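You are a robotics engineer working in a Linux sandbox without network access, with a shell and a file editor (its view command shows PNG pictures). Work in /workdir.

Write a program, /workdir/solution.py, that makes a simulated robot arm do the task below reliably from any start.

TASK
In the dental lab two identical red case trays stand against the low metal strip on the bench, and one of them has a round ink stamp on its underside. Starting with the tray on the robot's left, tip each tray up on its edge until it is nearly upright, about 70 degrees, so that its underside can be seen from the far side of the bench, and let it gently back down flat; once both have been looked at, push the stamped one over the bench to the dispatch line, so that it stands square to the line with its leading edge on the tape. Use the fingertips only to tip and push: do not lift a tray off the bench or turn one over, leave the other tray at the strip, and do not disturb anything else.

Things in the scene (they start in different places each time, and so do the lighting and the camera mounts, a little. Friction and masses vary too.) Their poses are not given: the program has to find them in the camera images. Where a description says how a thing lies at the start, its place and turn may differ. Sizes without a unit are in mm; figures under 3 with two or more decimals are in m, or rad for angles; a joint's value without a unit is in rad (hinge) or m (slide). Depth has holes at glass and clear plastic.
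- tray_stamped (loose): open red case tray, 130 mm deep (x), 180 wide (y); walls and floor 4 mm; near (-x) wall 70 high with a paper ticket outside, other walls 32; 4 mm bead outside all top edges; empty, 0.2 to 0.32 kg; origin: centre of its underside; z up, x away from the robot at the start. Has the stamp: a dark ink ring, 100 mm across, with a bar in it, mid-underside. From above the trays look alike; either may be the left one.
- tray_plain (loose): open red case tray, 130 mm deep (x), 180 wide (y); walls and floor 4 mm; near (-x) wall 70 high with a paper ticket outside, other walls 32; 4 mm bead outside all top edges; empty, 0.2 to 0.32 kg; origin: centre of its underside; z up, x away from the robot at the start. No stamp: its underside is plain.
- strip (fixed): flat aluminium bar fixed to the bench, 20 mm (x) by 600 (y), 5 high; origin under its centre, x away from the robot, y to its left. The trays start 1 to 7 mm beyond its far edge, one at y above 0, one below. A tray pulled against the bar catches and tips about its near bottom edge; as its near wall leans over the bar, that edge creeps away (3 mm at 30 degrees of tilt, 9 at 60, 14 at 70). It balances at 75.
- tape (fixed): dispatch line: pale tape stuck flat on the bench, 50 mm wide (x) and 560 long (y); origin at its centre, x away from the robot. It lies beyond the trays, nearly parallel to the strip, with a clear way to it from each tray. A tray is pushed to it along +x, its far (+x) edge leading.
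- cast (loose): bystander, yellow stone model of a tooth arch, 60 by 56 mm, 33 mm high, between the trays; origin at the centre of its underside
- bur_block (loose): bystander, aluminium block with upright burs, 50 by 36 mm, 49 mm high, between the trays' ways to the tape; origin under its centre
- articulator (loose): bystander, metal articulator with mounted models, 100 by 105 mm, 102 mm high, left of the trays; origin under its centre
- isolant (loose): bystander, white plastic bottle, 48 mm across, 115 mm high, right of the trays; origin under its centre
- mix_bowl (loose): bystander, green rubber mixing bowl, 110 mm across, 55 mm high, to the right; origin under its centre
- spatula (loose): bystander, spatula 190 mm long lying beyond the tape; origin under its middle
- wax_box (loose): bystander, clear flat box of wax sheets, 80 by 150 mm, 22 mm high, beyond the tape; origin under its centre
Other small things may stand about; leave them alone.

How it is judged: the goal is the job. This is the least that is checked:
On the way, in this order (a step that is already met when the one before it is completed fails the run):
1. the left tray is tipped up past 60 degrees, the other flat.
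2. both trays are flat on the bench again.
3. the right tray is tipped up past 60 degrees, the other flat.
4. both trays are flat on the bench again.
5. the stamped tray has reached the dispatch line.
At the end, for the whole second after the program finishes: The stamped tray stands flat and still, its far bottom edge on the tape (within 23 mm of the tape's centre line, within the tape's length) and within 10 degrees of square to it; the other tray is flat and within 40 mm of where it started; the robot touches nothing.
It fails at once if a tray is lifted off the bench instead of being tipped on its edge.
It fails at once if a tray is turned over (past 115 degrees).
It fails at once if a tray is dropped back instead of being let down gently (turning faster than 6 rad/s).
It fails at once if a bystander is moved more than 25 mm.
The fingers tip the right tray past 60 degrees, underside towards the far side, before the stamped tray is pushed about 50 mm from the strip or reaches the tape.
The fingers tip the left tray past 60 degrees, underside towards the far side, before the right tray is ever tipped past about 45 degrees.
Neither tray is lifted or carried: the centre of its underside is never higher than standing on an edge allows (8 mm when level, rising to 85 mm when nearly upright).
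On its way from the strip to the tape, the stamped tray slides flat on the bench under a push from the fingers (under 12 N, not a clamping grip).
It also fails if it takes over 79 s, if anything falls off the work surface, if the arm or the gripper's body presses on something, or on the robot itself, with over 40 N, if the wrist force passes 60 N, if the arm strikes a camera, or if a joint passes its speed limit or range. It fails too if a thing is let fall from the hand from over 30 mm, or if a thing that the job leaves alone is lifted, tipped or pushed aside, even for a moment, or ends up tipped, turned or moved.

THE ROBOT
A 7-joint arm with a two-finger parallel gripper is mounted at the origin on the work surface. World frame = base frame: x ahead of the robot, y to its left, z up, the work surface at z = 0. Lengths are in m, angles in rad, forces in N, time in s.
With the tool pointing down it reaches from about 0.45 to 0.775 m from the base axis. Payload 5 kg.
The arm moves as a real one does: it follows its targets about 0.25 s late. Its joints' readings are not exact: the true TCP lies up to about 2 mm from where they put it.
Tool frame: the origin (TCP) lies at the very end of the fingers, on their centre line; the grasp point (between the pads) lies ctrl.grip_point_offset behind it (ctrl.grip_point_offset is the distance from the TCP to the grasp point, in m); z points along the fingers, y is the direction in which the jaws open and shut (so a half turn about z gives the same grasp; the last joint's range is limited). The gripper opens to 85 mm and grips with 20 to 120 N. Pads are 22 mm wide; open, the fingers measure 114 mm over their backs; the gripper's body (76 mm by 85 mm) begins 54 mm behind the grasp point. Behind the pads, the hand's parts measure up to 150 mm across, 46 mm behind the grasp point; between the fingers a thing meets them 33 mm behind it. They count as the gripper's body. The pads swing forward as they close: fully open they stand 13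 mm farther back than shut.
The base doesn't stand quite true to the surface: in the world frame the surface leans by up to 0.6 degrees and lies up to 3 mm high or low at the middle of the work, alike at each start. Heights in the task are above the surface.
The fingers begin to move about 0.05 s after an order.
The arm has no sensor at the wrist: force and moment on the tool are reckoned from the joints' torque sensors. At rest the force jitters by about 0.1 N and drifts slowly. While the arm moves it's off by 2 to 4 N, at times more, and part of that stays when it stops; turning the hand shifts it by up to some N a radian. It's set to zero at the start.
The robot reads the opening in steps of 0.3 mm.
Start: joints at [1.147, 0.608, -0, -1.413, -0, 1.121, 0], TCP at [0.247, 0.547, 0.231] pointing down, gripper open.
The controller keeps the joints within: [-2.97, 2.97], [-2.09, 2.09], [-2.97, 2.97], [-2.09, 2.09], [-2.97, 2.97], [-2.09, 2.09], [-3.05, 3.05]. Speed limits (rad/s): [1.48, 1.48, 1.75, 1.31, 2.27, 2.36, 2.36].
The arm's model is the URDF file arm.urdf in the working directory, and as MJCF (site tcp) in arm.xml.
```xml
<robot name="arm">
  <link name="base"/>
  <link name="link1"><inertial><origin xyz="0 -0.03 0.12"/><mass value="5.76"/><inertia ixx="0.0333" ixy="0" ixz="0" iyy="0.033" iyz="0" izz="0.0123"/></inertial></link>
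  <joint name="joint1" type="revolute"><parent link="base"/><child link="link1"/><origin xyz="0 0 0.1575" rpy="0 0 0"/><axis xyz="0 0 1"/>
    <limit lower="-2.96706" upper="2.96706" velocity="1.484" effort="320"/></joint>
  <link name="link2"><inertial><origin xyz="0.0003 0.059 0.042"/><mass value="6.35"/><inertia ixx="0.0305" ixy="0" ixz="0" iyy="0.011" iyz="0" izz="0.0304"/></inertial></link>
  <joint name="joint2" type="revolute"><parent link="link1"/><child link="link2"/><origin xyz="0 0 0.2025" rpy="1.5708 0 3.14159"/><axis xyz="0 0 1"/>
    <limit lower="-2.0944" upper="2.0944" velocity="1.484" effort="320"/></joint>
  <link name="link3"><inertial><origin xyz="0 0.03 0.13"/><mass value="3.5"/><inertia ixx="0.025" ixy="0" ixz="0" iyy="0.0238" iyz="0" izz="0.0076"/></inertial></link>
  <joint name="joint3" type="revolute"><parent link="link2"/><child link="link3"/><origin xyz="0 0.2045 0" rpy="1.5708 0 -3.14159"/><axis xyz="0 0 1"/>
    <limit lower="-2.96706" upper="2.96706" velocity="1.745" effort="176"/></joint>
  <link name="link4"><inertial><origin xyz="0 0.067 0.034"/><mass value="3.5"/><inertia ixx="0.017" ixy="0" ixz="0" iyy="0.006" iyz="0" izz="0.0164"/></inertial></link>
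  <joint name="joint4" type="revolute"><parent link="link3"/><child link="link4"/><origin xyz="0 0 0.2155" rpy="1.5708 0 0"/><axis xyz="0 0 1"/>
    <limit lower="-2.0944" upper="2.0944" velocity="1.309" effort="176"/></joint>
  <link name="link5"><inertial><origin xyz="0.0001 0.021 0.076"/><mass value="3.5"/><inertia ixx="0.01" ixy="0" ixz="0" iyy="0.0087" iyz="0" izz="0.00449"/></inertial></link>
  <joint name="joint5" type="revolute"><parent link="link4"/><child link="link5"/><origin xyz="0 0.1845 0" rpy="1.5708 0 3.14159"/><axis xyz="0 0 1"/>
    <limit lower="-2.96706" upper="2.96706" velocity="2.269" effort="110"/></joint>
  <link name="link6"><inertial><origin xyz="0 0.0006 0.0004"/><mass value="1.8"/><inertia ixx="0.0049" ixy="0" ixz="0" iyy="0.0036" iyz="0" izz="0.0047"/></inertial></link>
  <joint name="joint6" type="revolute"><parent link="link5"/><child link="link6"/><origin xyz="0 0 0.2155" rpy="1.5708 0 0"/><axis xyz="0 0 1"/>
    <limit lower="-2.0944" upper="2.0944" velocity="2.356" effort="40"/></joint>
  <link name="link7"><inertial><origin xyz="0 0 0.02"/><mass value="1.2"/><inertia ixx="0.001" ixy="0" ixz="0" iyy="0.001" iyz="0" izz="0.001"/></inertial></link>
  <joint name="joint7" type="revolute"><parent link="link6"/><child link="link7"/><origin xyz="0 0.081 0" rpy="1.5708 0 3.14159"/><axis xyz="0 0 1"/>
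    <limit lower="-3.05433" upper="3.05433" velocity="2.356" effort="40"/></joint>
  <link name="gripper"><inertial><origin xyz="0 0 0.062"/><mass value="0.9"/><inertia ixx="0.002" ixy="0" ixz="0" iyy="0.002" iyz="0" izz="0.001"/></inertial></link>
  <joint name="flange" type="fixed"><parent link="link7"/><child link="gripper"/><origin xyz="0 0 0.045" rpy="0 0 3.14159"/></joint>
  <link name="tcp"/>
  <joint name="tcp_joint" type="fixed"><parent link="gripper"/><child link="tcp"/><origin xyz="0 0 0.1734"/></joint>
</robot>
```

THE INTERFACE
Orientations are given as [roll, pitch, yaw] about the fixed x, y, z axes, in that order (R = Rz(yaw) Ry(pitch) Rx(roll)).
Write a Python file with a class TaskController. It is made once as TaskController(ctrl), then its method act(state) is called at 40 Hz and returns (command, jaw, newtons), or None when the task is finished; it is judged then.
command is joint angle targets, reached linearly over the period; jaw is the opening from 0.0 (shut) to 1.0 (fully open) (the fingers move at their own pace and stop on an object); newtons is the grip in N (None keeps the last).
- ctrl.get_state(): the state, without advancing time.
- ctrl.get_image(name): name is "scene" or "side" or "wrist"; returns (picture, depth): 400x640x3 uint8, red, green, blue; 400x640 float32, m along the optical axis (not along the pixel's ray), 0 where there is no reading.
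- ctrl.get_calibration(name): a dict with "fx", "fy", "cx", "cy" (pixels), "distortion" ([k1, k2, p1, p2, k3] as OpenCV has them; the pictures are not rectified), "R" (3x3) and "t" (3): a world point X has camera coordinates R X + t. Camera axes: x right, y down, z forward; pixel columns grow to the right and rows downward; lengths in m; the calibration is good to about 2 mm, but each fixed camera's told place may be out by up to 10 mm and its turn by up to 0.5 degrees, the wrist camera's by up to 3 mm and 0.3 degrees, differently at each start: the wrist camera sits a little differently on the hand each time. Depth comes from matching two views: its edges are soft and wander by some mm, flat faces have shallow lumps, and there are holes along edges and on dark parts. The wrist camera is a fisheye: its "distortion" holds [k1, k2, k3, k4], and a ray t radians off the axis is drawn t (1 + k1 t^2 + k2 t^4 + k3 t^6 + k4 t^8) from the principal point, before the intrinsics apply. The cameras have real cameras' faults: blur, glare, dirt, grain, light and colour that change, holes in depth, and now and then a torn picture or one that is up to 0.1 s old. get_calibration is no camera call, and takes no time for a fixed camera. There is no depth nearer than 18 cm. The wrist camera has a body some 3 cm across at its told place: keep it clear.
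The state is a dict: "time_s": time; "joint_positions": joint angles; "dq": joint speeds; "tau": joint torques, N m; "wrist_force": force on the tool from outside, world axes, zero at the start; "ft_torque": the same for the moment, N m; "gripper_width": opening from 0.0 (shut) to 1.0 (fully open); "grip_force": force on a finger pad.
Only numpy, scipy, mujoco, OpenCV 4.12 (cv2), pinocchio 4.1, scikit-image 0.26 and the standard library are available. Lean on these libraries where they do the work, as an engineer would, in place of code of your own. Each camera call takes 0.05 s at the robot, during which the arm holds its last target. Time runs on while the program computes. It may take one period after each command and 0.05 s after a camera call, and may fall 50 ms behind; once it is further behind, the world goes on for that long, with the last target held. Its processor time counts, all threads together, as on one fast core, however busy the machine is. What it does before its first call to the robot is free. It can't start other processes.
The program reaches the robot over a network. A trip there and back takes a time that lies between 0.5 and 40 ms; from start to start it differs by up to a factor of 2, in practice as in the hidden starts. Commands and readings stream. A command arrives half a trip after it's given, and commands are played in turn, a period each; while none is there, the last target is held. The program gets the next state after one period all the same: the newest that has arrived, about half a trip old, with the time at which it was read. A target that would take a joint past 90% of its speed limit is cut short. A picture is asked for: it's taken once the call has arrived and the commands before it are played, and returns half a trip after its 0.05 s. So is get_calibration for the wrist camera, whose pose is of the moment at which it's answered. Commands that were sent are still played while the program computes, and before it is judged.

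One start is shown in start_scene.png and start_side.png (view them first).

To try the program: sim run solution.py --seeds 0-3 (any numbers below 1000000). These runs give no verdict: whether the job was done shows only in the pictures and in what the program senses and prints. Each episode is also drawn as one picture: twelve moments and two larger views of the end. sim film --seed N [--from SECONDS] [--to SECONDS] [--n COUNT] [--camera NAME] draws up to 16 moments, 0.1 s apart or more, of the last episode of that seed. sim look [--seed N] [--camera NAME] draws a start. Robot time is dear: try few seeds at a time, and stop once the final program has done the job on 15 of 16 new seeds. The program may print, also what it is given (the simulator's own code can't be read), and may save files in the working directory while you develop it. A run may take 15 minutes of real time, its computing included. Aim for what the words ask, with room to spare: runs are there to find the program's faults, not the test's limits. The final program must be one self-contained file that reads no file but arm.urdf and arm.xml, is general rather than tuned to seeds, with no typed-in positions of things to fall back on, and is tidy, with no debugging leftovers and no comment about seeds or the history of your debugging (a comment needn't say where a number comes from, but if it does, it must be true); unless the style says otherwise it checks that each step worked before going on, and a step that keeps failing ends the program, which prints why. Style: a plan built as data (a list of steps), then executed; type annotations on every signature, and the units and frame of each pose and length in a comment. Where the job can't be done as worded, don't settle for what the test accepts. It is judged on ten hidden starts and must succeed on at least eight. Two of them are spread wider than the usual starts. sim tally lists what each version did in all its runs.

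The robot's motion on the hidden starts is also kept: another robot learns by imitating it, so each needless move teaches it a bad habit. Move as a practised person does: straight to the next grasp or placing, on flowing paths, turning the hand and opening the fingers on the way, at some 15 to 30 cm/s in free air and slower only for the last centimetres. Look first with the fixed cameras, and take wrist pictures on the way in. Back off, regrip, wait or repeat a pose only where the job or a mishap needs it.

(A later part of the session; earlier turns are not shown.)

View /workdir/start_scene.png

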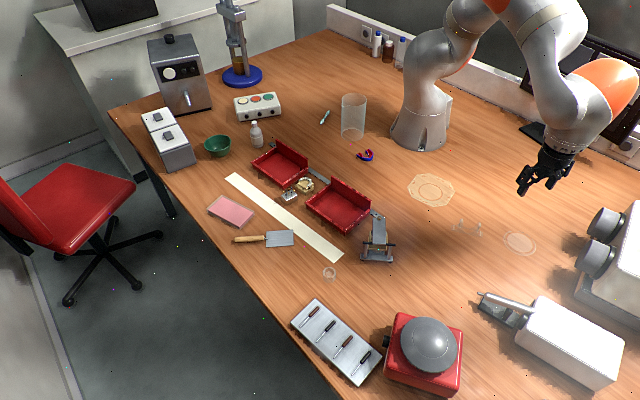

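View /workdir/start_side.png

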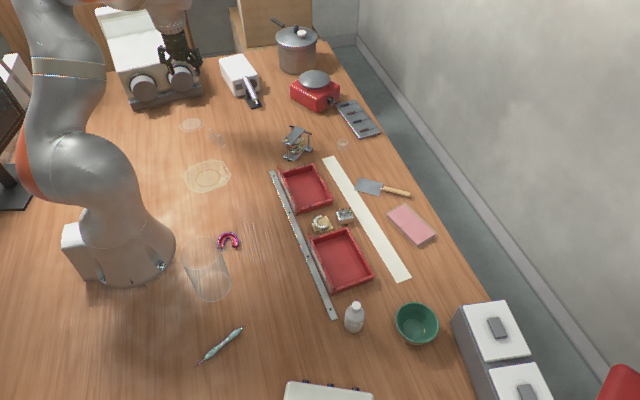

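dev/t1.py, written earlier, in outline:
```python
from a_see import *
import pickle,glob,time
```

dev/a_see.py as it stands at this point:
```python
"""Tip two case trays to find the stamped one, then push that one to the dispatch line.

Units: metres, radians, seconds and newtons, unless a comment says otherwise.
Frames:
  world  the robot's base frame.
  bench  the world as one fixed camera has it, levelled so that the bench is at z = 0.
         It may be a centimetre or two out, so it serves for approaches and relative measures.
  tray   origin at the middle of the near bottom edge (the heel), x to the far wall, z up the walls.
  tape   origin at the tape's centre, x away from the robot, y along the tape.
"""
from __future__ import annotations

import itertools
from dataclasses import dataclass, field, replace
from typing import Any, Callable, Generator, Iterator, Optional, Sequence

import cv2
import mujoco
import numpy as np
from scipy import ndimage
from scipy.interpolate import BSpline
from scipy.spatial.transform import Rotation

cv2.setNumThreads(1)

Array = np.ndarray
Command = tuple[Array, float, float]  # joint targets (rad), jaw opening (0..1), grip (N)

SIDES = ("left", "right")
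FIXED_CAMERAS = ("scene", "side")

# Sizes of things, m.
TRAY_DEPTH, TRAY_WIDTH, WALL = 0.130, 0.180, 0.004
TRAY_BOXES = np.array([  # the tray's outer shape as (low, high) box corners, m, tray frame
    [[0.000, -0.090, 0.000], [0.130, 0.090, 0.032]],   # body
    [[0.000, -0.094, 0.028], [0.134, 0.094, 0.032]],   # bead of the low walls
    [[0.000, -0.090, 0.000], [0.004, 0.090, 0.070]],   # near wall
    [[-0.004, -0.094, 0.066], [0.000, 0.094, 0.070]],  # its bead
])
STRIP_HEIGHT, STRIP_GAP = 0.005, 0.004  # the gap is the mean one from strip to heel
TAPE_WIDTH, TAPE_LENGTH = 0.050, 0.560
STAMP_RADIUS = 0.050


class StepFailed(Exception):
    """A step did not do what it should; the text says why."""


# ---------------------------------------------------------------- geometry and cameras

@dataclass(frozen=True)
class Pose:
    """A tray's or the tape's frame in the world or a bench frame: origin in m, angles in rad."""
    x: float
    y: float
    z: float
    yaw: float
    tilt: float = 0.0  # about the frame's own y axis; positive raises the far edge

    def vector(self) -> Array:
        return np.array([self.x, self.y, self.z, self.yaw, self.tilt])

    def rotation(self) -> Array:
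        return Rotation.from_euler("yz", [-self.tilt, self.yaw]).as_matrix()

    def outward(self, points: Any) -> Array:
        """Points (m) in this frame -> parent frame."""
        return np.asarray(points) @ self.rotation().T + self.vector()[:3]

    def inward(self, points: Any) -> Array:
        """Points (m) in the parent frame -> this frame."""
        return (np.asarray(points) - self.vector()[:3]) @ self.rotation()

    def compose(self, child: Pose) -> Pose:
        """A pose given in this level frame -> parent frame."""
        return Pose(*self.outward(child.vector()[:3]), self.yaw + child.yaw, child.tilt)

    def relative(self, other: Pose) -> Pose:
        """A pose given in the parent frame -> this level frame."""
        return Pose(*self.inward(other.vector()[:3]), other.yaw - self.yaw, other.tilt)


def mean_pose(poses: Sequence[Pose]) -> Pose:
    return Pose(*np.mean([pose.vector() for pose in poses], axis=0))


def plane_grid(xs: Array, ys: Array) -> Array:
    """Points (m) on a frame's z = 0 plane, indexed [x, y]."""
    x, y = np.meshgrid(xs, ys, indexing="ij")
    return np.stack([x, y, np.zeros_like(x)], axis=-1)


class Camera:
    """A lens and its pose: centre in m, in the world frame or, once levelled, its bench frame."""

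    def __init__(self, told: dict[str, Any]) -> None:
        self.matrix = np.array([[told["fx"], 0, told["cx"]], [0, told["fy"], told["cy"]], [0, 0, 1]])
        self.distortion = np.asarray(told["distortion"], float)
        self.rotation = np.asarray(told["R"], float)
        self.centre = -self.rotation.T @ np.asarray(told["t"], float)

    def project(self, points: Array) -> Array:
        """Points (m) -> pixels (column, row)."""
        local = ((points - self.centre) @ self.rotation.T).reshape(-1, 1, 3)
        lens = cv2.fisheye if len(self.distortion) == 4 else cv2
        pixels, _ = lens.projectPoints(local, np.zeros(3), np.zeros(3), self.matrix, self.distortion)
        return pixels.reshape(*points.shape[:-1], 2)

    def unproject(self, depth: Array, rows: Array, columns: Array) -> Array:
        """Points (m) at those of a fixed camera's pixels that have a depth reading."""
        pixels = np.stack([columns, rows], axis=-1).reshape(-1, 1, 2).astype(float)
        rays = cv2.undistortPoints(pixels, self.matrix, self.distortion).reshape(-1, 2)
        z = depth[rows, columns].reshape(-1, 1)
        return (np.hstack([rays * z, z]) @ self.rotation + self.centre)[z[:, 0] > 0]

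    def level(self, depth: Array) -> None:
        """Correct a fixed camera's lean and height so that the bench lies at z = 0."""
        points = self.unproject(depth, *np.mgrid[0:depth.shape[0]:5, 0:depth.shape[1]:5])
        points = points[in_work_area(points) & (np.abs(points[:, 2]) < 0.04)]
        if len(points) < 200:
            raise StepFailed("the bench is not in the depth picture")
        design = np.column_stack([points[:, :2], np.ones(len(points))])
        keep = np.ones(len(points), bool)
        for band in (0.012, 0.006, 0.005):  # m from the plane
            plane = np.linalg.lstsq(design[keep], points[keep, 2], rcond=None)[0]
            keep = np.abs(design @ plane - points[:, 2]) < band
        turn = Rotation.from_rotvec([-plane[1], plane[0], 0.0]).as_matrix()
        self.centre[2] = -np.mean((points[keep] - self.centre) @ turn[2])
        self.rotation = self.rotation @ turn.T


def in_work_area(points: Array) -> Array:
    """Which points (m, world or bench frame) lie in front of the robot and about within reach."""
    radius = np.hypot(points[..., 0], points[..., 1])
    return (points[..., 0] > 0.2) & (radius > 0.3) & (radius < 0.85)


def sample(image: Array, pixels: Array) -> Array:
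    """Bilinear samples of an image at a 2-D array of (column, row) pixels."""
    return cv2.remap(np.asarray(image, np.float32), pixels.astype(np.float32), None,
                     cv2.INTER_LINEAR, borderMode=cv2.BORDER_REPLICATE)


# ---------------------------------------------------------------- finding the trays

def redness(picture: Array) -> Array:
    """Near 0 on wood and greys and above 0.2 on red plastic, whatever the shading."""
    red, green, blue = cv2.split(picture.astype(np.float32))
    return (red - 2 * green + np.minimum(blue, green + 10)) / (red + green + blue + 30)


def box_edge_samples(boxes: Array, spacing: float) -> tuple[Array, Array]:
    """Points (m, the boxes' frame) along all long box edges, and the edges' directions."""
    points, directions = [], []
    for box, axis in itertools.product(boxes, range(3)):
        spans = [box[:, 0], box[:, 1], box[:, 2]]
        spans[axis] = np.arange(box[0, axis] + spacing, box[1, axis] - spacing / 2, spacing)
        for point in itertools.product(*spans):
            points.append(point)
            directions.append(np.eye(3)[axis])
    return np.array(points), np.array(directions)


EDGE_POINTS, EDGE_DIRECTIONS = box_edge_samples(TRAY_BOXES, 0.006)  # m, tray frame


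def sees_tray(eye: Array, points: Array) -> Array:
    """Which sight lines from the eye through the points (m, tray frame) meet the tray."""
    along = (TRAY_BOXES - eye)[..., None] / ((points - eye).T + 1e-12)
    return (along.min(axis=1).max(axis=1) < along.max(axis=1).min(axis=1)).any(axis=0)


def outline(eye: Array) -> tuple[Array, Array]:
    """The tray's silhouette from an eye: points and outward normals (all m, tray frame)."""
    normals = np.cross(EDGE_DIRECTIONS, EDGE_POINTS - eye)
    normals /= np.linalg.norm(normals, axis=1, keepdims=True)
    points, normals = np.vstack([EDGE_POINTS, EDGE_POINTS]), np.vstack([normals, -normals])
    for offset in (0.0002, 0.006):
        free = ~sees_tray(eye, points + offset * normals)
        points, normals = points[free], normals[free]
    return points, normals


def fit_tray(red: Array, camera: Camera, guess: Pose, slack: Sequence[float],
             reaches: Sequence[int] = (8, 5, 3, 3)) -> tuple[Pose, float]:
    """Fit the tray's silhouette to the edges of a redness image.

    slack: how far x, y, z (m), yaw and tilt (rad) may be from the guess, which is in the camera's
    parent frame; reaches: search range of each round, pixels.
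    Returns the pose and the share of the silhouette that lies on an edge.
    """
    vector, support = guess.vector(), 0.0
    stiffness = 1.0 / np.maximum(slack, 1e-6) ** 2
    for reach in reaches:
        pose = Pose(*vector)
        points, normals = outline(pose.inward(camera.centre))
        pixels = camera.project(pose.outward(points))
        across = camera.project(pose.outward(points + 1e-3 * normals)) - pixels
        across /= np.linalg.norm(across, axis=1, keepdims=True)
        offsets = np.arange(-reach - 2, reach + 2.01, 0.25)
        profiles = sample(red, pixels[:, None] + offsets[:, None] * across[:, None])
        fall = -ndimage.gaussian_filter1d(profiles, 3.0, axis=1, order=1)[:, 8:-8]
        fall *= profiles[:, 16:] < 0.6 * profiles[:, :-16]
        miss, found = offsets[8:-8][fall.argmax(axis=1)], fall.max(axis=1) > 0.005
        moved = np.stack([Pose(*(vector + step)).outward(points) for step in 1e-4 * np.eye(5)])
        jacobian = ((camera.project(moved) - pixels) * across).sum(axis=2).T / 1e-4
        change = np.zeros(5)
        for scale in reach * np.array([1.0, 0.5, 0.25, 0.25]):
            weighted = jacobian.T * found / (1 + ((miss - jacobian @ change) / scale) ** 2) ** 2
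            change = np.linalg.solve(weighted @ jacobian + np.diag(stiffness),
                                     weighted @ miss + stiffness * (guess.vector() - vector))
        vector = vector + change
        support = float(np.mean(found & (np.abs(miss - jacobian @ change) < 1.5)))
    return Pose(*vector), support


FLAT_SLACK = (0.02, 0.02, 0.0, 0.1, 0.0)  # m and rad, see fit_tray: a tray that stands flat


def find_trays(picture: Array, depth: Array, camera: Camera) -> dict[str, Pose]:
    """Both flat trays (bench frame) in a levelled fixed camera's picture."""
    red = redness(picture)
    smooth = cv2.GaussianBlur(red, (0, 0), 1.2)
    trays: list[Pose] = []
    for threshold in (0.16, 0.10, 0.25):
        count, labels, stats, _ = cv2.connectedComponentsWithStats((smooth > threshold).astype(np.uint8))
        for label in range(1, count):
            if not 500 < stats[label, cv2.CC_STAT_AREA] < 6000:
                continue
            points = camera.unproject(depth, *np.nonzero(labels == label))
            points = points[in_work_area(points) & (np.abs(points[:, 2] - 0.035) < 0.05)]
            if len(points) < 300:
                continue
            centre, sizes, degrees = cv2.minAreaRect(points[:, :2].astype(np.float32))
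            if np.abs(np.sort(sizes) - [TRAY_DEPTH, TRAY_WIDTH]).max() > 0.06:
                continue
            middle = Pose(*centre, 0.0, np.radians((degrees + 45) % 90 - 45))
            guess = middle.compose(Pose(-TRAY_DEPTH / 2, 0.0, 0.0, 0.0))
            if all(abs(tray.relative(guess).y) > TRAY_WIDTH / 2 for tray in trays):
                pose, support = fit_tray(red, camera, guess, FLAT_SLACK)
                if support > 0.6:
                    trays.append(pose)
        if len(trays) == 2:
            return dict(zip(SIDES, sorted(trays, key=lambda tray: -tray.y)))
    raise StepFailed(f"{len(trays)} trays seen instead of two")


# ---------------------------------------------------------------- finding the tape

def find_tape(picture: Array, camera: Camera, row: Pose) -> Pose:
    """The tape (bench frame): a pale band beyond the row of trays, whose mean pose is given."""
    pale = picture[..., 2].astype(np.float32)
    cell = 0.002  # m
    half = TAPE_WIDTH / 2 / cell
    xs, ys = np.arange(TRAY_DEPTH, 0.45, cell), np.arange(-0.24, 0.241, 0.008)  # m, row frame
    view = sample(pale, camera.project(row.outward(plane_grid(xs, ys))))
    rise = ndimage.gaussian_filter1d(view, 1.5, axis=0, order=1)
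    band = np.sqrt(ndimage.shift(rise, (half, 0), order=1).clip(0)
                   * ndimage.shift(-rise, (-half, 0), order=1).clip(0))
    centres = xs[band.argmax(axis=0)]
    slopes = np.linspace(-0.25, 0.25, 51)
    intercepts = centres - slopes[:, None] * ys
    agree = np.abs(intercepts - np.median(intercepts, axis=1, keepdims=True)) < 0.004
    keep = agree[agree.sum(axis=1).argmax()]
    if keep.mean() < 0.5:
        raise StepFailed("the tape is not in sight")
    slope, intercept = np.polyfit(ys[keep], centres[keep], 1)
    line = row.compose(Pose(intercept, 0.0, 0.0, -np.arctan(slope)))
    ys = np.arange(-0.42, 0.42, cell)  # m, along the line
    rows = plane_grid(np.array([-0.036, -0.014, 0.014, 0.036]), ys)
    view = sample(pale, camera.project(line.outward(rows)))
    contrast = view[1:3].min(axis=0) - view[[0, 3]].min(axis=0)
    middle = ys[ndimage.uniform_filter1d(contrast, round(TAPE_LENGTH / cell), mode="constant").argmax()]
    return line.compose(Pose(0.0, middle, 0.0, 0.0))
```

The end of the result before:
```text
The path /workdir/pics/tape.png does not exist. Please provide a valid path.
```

```bash
cd /workdir; cat > dev/t2.py <<'E'
from t1 import *
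D=[pickle.load(open(f,'rb')) for f in sorted(glob.glob('data/p_*'))];O=[]
for n,sl in(('scene',np.s_[110:270,200:420]),('side',np.s_[150:310,220:440])):
  for d in D:
    r=redness(d[n][0][0])[sl];O.append(cv2.resize(cv2.applyColorMap(np.clip(r*400,0,255).astype(np.uint8),cv2.COLORMAP_TURBO),None,fx=2,fy=2));print(n,np.percentile(r,[50,80,93,98]).round(2).tolist())
cv2.imwrite('pics/o.png',np.vstack([np.hstack(O[i:i+4]) for i in range(0,16,4)]))
E
python3 dev/t2.py
```

View /workdir/pics/o.png

```text
scene [0.02, 0.04, 0.43, 0.73]
scene [0.04, 0.11, 0.36, 0.67]
scene [0.03, 0.05, 0.48, 0.64]
scene [0.06, 0.08, 0.46, 0.69]
scene [0.04, 0.05, 0.32, 0.58]
scene [0.05, 0.11, 0.35, 0.59]
scene [0.04, 0.16, 0.44, 0.73]
scene [0.06, 0.08, 0.5, 0.6]
side [0.03, 0.04, 0.12, 0.2]
side [0.04, 0.05, 0.23, 0.26]
side [0.02, 0.04, 0.2, 0.27]
side [0.03, 0.05, 0.24, 0.29]
side [0.04, 0.08, 0.23, 0.33]
side [0.03, 0.05, 0.26, 0.32]
side [0.02, 0.04, 0.15, 0.24]
side [0.0, 0.02, 0.19, 0.24]
```

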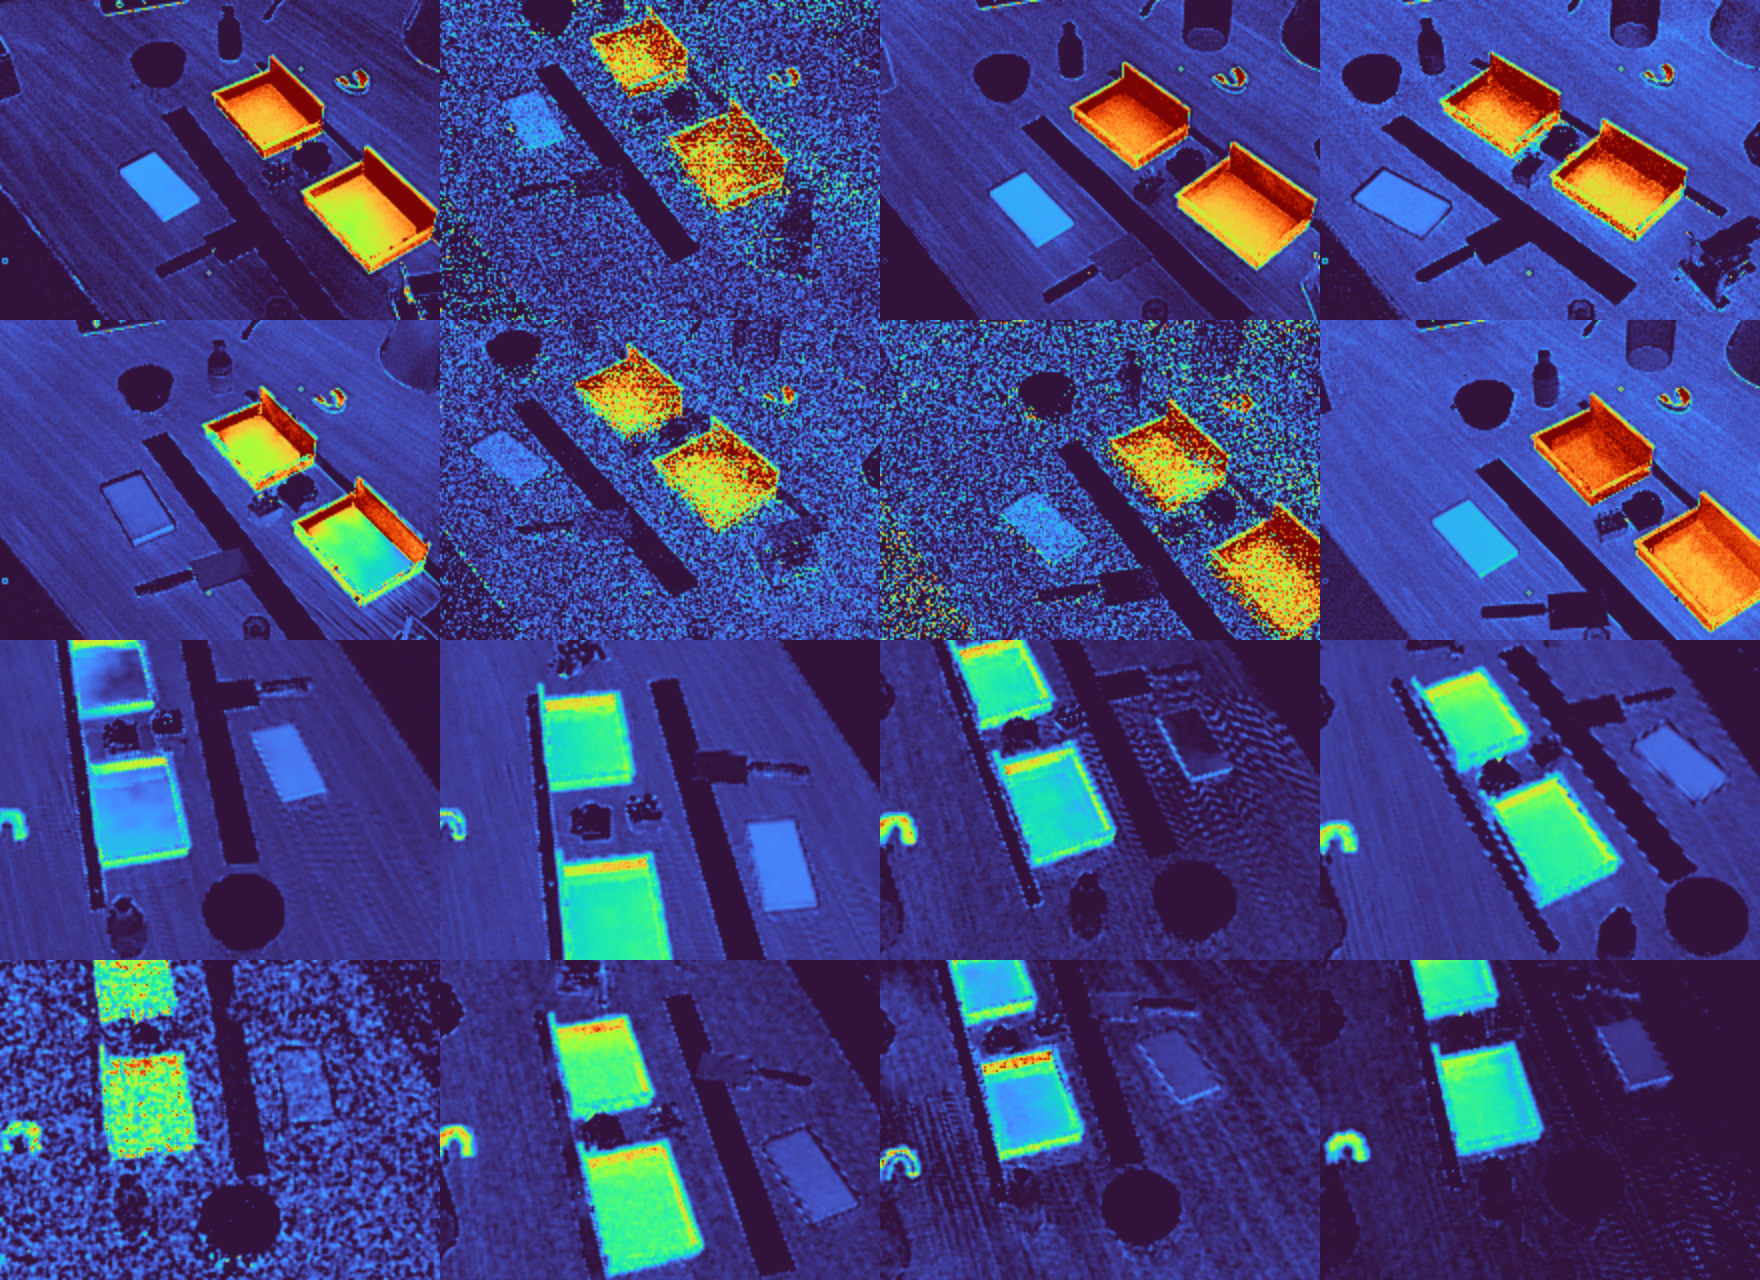

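```bash
cd /workdir; python3 - <<'E'
s=open('dev/a_see.py').read()
a=s.index('def find_trays');b=s.index('# ---------------------------------------------------------------- finding the tape')
s=s[:a]+'''def tray_sized_blobs(mask: Array, depth: Array, camera: Camera) -> list[Array]:
    """Centres (x, y in m, bench frame) of the mask's tray-sized patches on the bench, left first."""
    centres = []
    contours, _ = cv2.findContours(mask.astype(np.uint8), cv2.RETR_EXTERNAL, cv2.CHAIN_APPROX_SIMPLE)
    for contour in contours:
        if not 500 < cv2.contourArea(contour) < 6000:
            continue
        patch = cv2.drawContours(np.zeros(mask.shape, np.uint8), [contour], 0, 1, cv2.FILLED)
        points = camera.unproject(depth, *np.nonzero(cv2.erode(patch, np.ones((3, 3), np.uint8))))
        points = points[in_work_area(points) & (np.abs(points[:, 2] - 0.035) < 0.05), :2]
        if len(points) < 300:
            continue
        low, high = np.percentile(points, [2, 98], axis=0)
        if np.abs(high - low - [TRAY_DEPTH, TRAY_WIDTH]).max() < 0.05:
            centres.append((low + high) / 2)
    return sorted(centres, key=lambda centre: -centre[1])


def find_trays(picture: Array, depth: Array, camera: Camera) -> dict[str, Pose]:
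    """Both flat trays (bench frame) in a levelled fixed camera's picture."""
    red = redness(picture)
    smooth = cv2.GaussianBlur(red, (0, 0), 1.2)
    for threshold in (0.16, 0.10, 0.25, 0.07):
        centres = tray_sized_blobs(smooth > threshold, depth, camera)
        if len(centres) != 2:
            continue
        leftward = centres[0] - centres[1]
        yaw = np.arctan2(-leftward[0], leftward[1])
        heel = Pose(-TRAY_DEPTH / 2, 0.0, 0.0, 0.0)  # from the tray's centre
        fits = [fit_tray(red, camera, Pose(*centre, 0.0, yaw).compose(heel), FLAT_SLACK)
                for centre in centres]
        if all(support > 0.55 for _, support in fits):
            return {side: pose for side, (pose, _) in zip(SIDES, fits)}
    raise StepFailed("the two trays are not in sight")


'''+s[b:]
s=s.replace('''        profiles = sample(red, pixels[:, None] + offsets[:, None] * across[:, None])
''','''        lines = pixels[:, None] + offsets[:, None] * across[:, None]
        along = across[:, None, ::-1] * [1, -1]
        profiles = np.mean([sample(red, lines + shift * along) for shift in range(-2, 3)], axis=0)
''')
open('dev/a_see.py','w').write(s)
E
python3 dev/t1.py
```

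View /workdir/pics/o.png

View /workdir/pics/tape.png

```text
scen 0.05 dz 2.0 [441.4 235.2  -7.6] [403.4 -64.1  -9. ] R in L [   2.8 -150.8   -0.7] tape [222.1  12.   -2.2] ['0.83', '0.91']
side 0.04 dz 3.0 [446.7 239.3  -8. ] [408.1 -62.3  -8.6] R in L [   2.6 -152.    -0.3] tape [220.9  12.   -2. ] ['0.80', '0.81']
scen 0.03 dz -3.5 [450.1  67.  -11.1] [ 395.4 -265.6  -11.1] R in L [   5.1 -168.5   -0. ] tape [227.6  33.9   3.6] ['0.84', '0.97']
side 0.03 dz -2.2 [455.9  66.2  -9.7] [ 404.9 -264.6  -10.1] R in L [   3.3 -167.3   -0.2] tape [226.9  28.    2.6] ['0.84', '0.87']
scen 0.03 dz 0.8 [439.4 216.9   2.6] [448.  -69.4   1.2] R in L [  -0.5 -143.2   -0.7] tape [203.7   2.   -2.4] ['1.00', '1.00']
Traceback (most recent call last):
  File "/workdir/dev/t1.py", line 16, in <module>
    (im,dep),c=d[n];t=time.process_time();cam=Camera(c);c0=Camera(c);cam.level(dep);T=find_trays(im,dep,cam);row=mean_pose(list(T.values()));tp=find_tape(im,cam,row);t=time.process_time()-t
                                                                                      ~~~~~~~~~~^^^^^^^^^^^^
  File "/workdir/dev/a_see.py", line 255, in find_trays
    raise StepFailed("the two trays are not in sight")
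a_see.StepFailed: the two trays are not in sight
```

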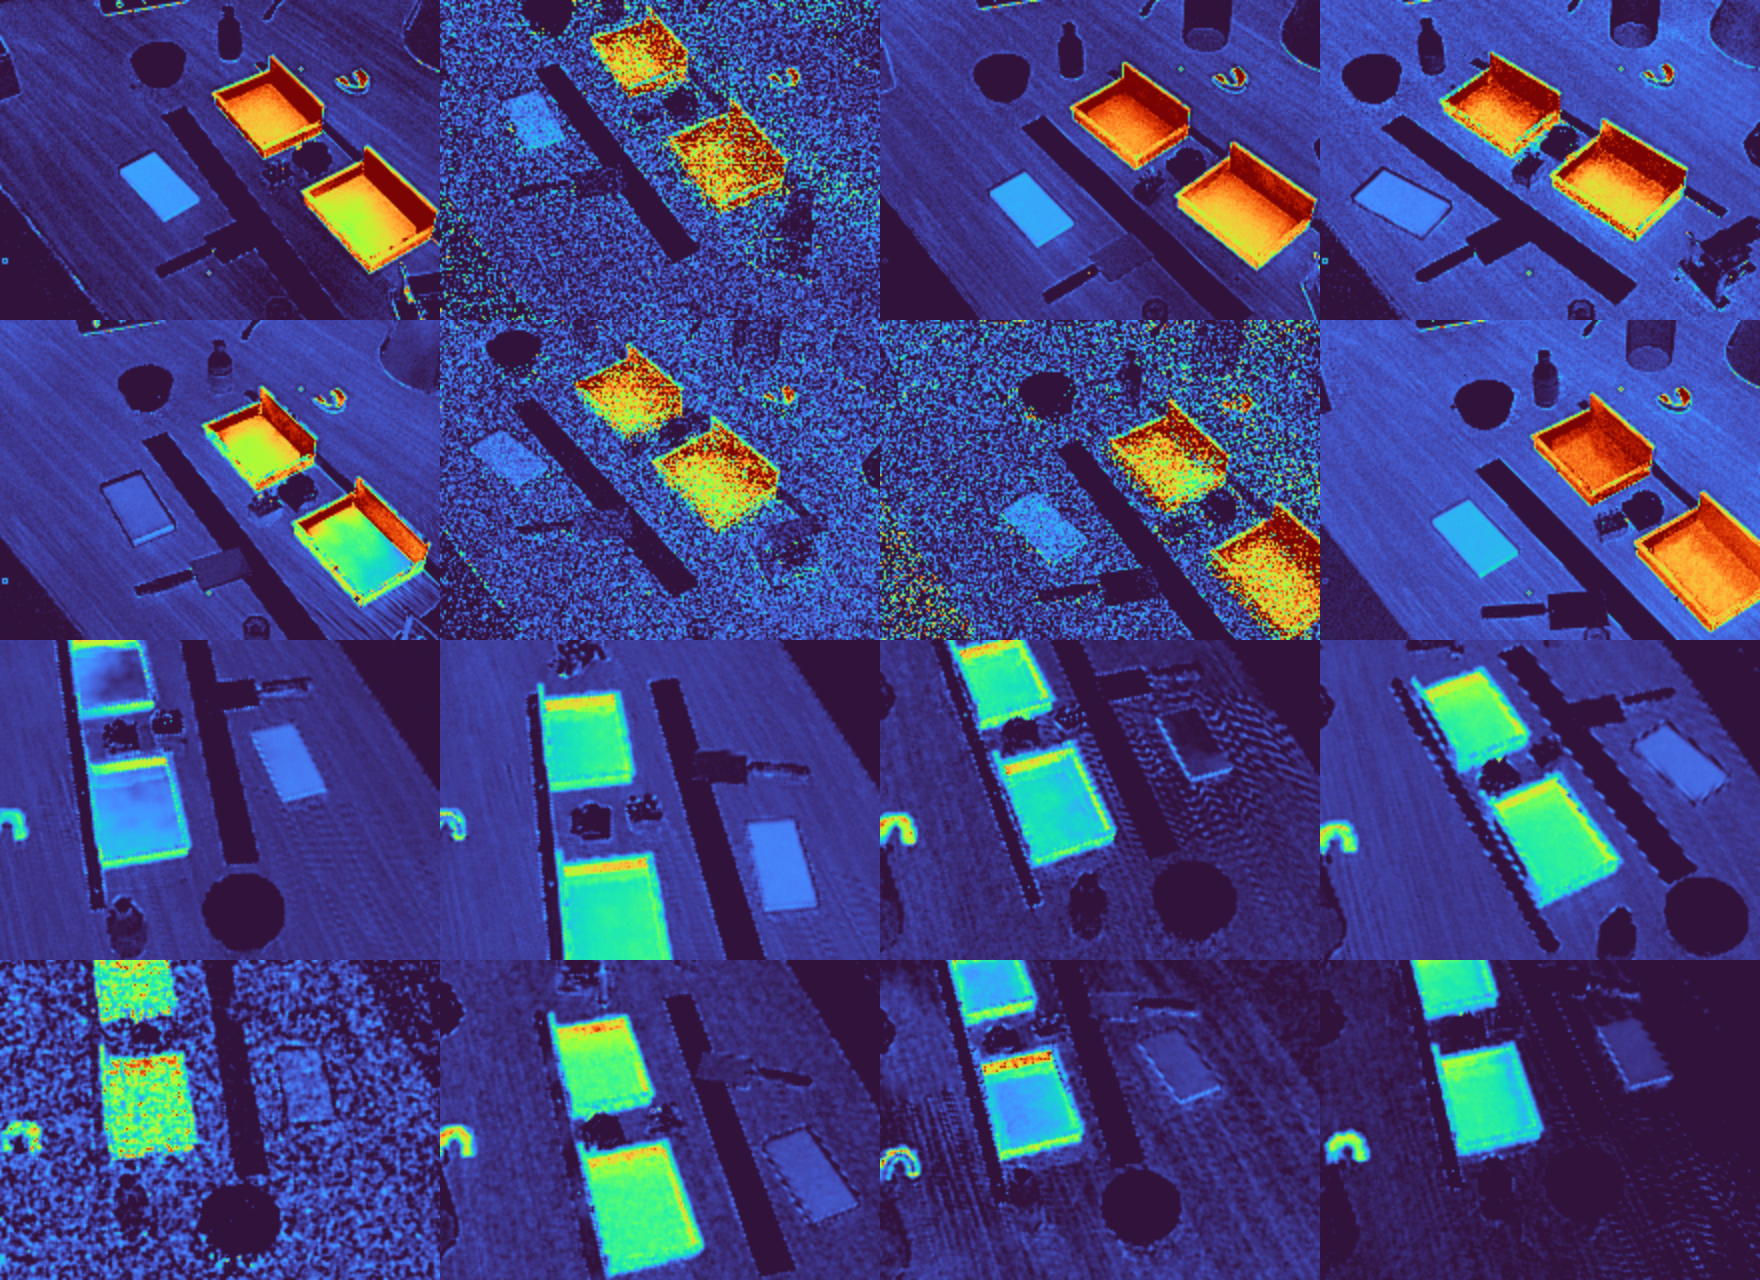

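```text
The path /workdir/pics/tape.png does not exist. Please provide a valid path.
```

```bash
cd /workdir; cat > dev/t2.py <<'E'
from t1 import *
D=[pickle.load(open(f,'rb')) for f in sorted(glob.glob('data/p_*'))];O=[]
for i in (2,1,3):
  d=D[i];(im,dep),c=d['scene'];cam=Camera(c);cam.level(dep);T=find_trays(im,dep,cam);O.append(overlay(im,cam,[T['left']],7,(560,480)))
  (im,dep),c=d['side'];cam=Camera(c);cam.level(dep);red=redness(im)
  print([tray_sized_blobs(cv2.GaussianBlur(red,(0,0),1.2)>t,dep,cam) for t in(.16,.1)])
  for p in T.values():
    f,s=fit_tray(red,cam,p,FLAT_SLACK);print(f.vector()*S,s);O.append(overlay(im,cam,[f],7,(560,480)))
cv2.imwrite('pics/o.png',np.vstack([np.hstack(O[i:i+3]) for i in range(0,9,3)])[...,::-1])
E
python3 dev/t2.py
```

View /workdir/pics/o.png

```text
[[array([0.5, 0.2]), array([ 0.5, -0.1])], [array([0.5, 0.2]), array([ 0.5, -0.1])]]
[449.2 216.7  -0.    1.3  -0. ] 0.5947712418300654
[454.8 -65.6  -0.    1.    0. ] 0.5337837837837838
[[array([0.5, 0.1]), array([ 0.5, -0.3])], [array([0.5, 0.1]), array([ 0.5, -0.3])]]
[455.9  66.2  -0.   -9.8  -0. ] 0.8385093167701864
[ 404.8 -264.7   -0.   -10.1   -0. ] 0.8653846153846154
[[array([0.5, 0.1]), array([ 0.6, -0.2])], [array([0.5, 0.1]), array([ 0.6, -0.2])]]
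[488.4 110.7  -0.    6.2  -0. ] 0.5666666666666667
[ 519.5 -159.6   -0.     0.9    0. ] 0.46206896551724136
```

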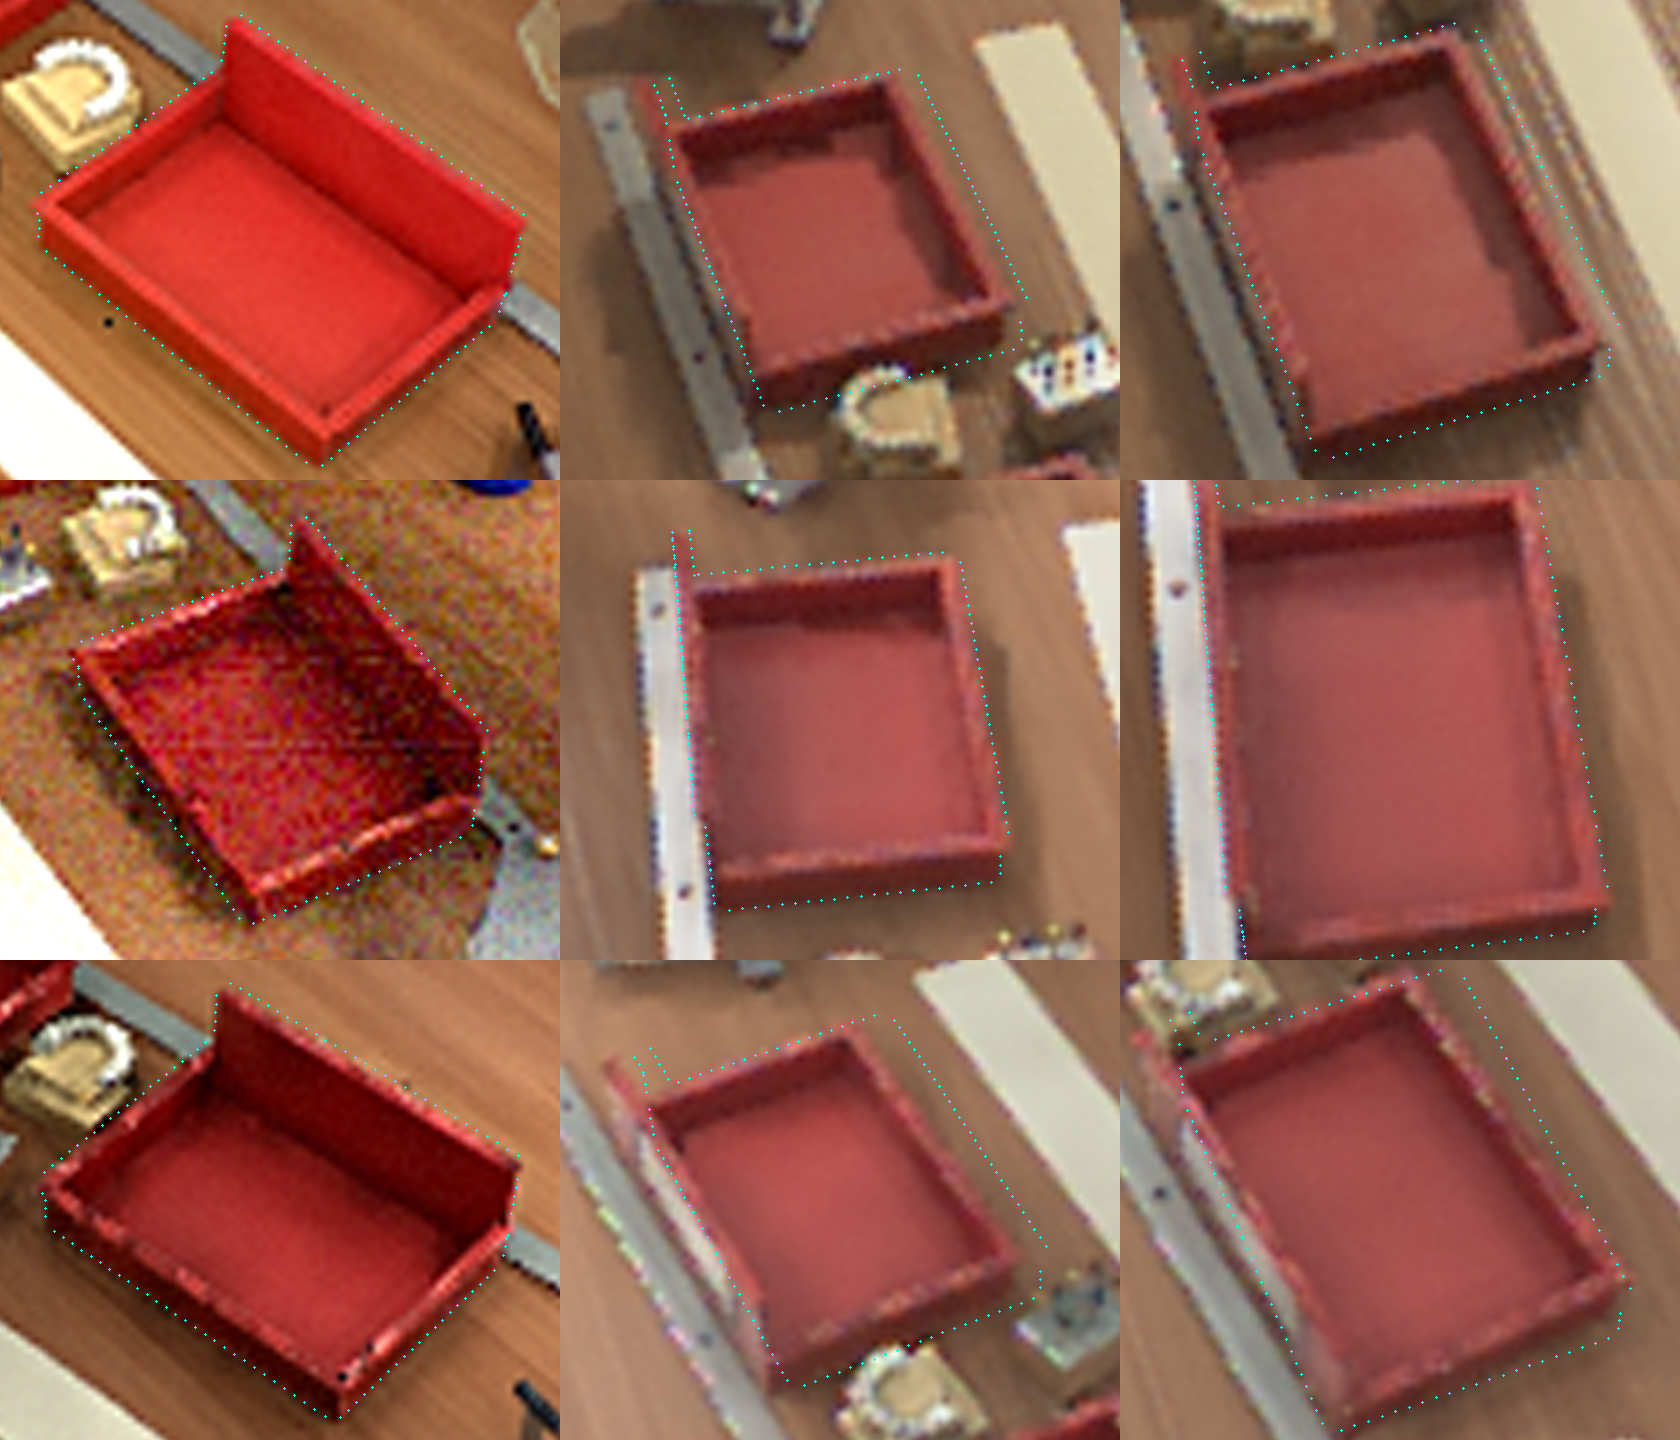

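```bash
cd /workdir; python3 - <<'E'
s=open('dev/a_see.py').read()
a=s.index('def box_edge_samples');b=s.index('def sees_tray')
s=s[:a]+'''def tray_edge_samples(spacing: float) -> tuple[Array, Array]:
    """Points a spacing (m) apart on the tray's edges (m, tray frame), and the edges' directions.

    The heel is left out: the paper ticket just above it makes a stronger edge.
    """
    points, directions = [], []
    for box, axis in itertools.product(TRAY_BOXES, range(3)):
        spans = [box[:, 0], box[:, 1], box[:, 2]]
        spans[axis] = np.arange(box[0, axis] + spacing, box[1, axis] - spacing / 2, spacing)
        for x, y, z in itertools.product(*spans):
            if (x, z) != (0.0, 0.0):
                points.append((x, y, z))
                directions.append(np.eye(3)[axis])
    return np.array(points), np.array(directions)


EDGE_POINTS, EDGE_DIRECTIONS = tray_edge_samples(0.006)  # m, tray frame


'''+s[b:]
open('dev/a_see.py','w').write(s)
E
python3 dev/t1.py
```

View /workdir/pics/tape.png

```text
scen 0.05 dz 2.0 [441.4 235.2  -7.6] [403.4 -64.1  -9. ] R in L [   2.8 -150.8   -0.7] tape [222.1  12.   -2.2] ['0.83', '0.91']
side 0.04 dz 3.0 [446.7 239.5  -7.9] [408.1 -62.3  -8.6] R in L [   2.6 -152.1   -0.3] tape [220.9  12.   -2. ] ['0.80', '0.81']
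scen 0.03 dz -3.5 [450.1  67.  -11.1] [ 395.4 -265.6  -11.1] R in L [   5.1 -168.5   -0. ] tape [227.6  33.9   3.6] ['0.84', '0.97']
side 0.03 dz -2.2 [455.9  66.1  -9.7] [ 404.9 -264.6  -10.1] R in L [   3.2 -167.3   -0.2] tape [226.9  28.    2.6] ['0.84', '0.87']
scen 0.03 dz 0.8 [439.4 216.9   2.6] [448.  -69.4   1.2] R in L [  -0.5 -143.2   -0.7] tape [203.7   2.   -2.4] ['1.00', '1.00']
Traceback (most recent call last):
  File "/workdir/dev/t1.py", line 16, in <module>
    (im,dep),c=d[n];t=time.process_time();cam=Camera(c);c0=Camera(c);cam.level(dep);T=find_trays(im,dep,cam);row=mean_pose(list(T.values()));tp=find_tape(im,cam,row);t=time.process_time()-t
                                                                                      ~~~~~~~~~~^^^^^^^^^^^^
  File "/workdir/dev/a_see.py", line 259, in find_trays
    raise StepFailed("the two trays are not in sight")
a_see.StepFailed: the two trays are not in sight
```

```text
The path /workdir/pics/tape.png does not exist. Please provide a valid path.
```

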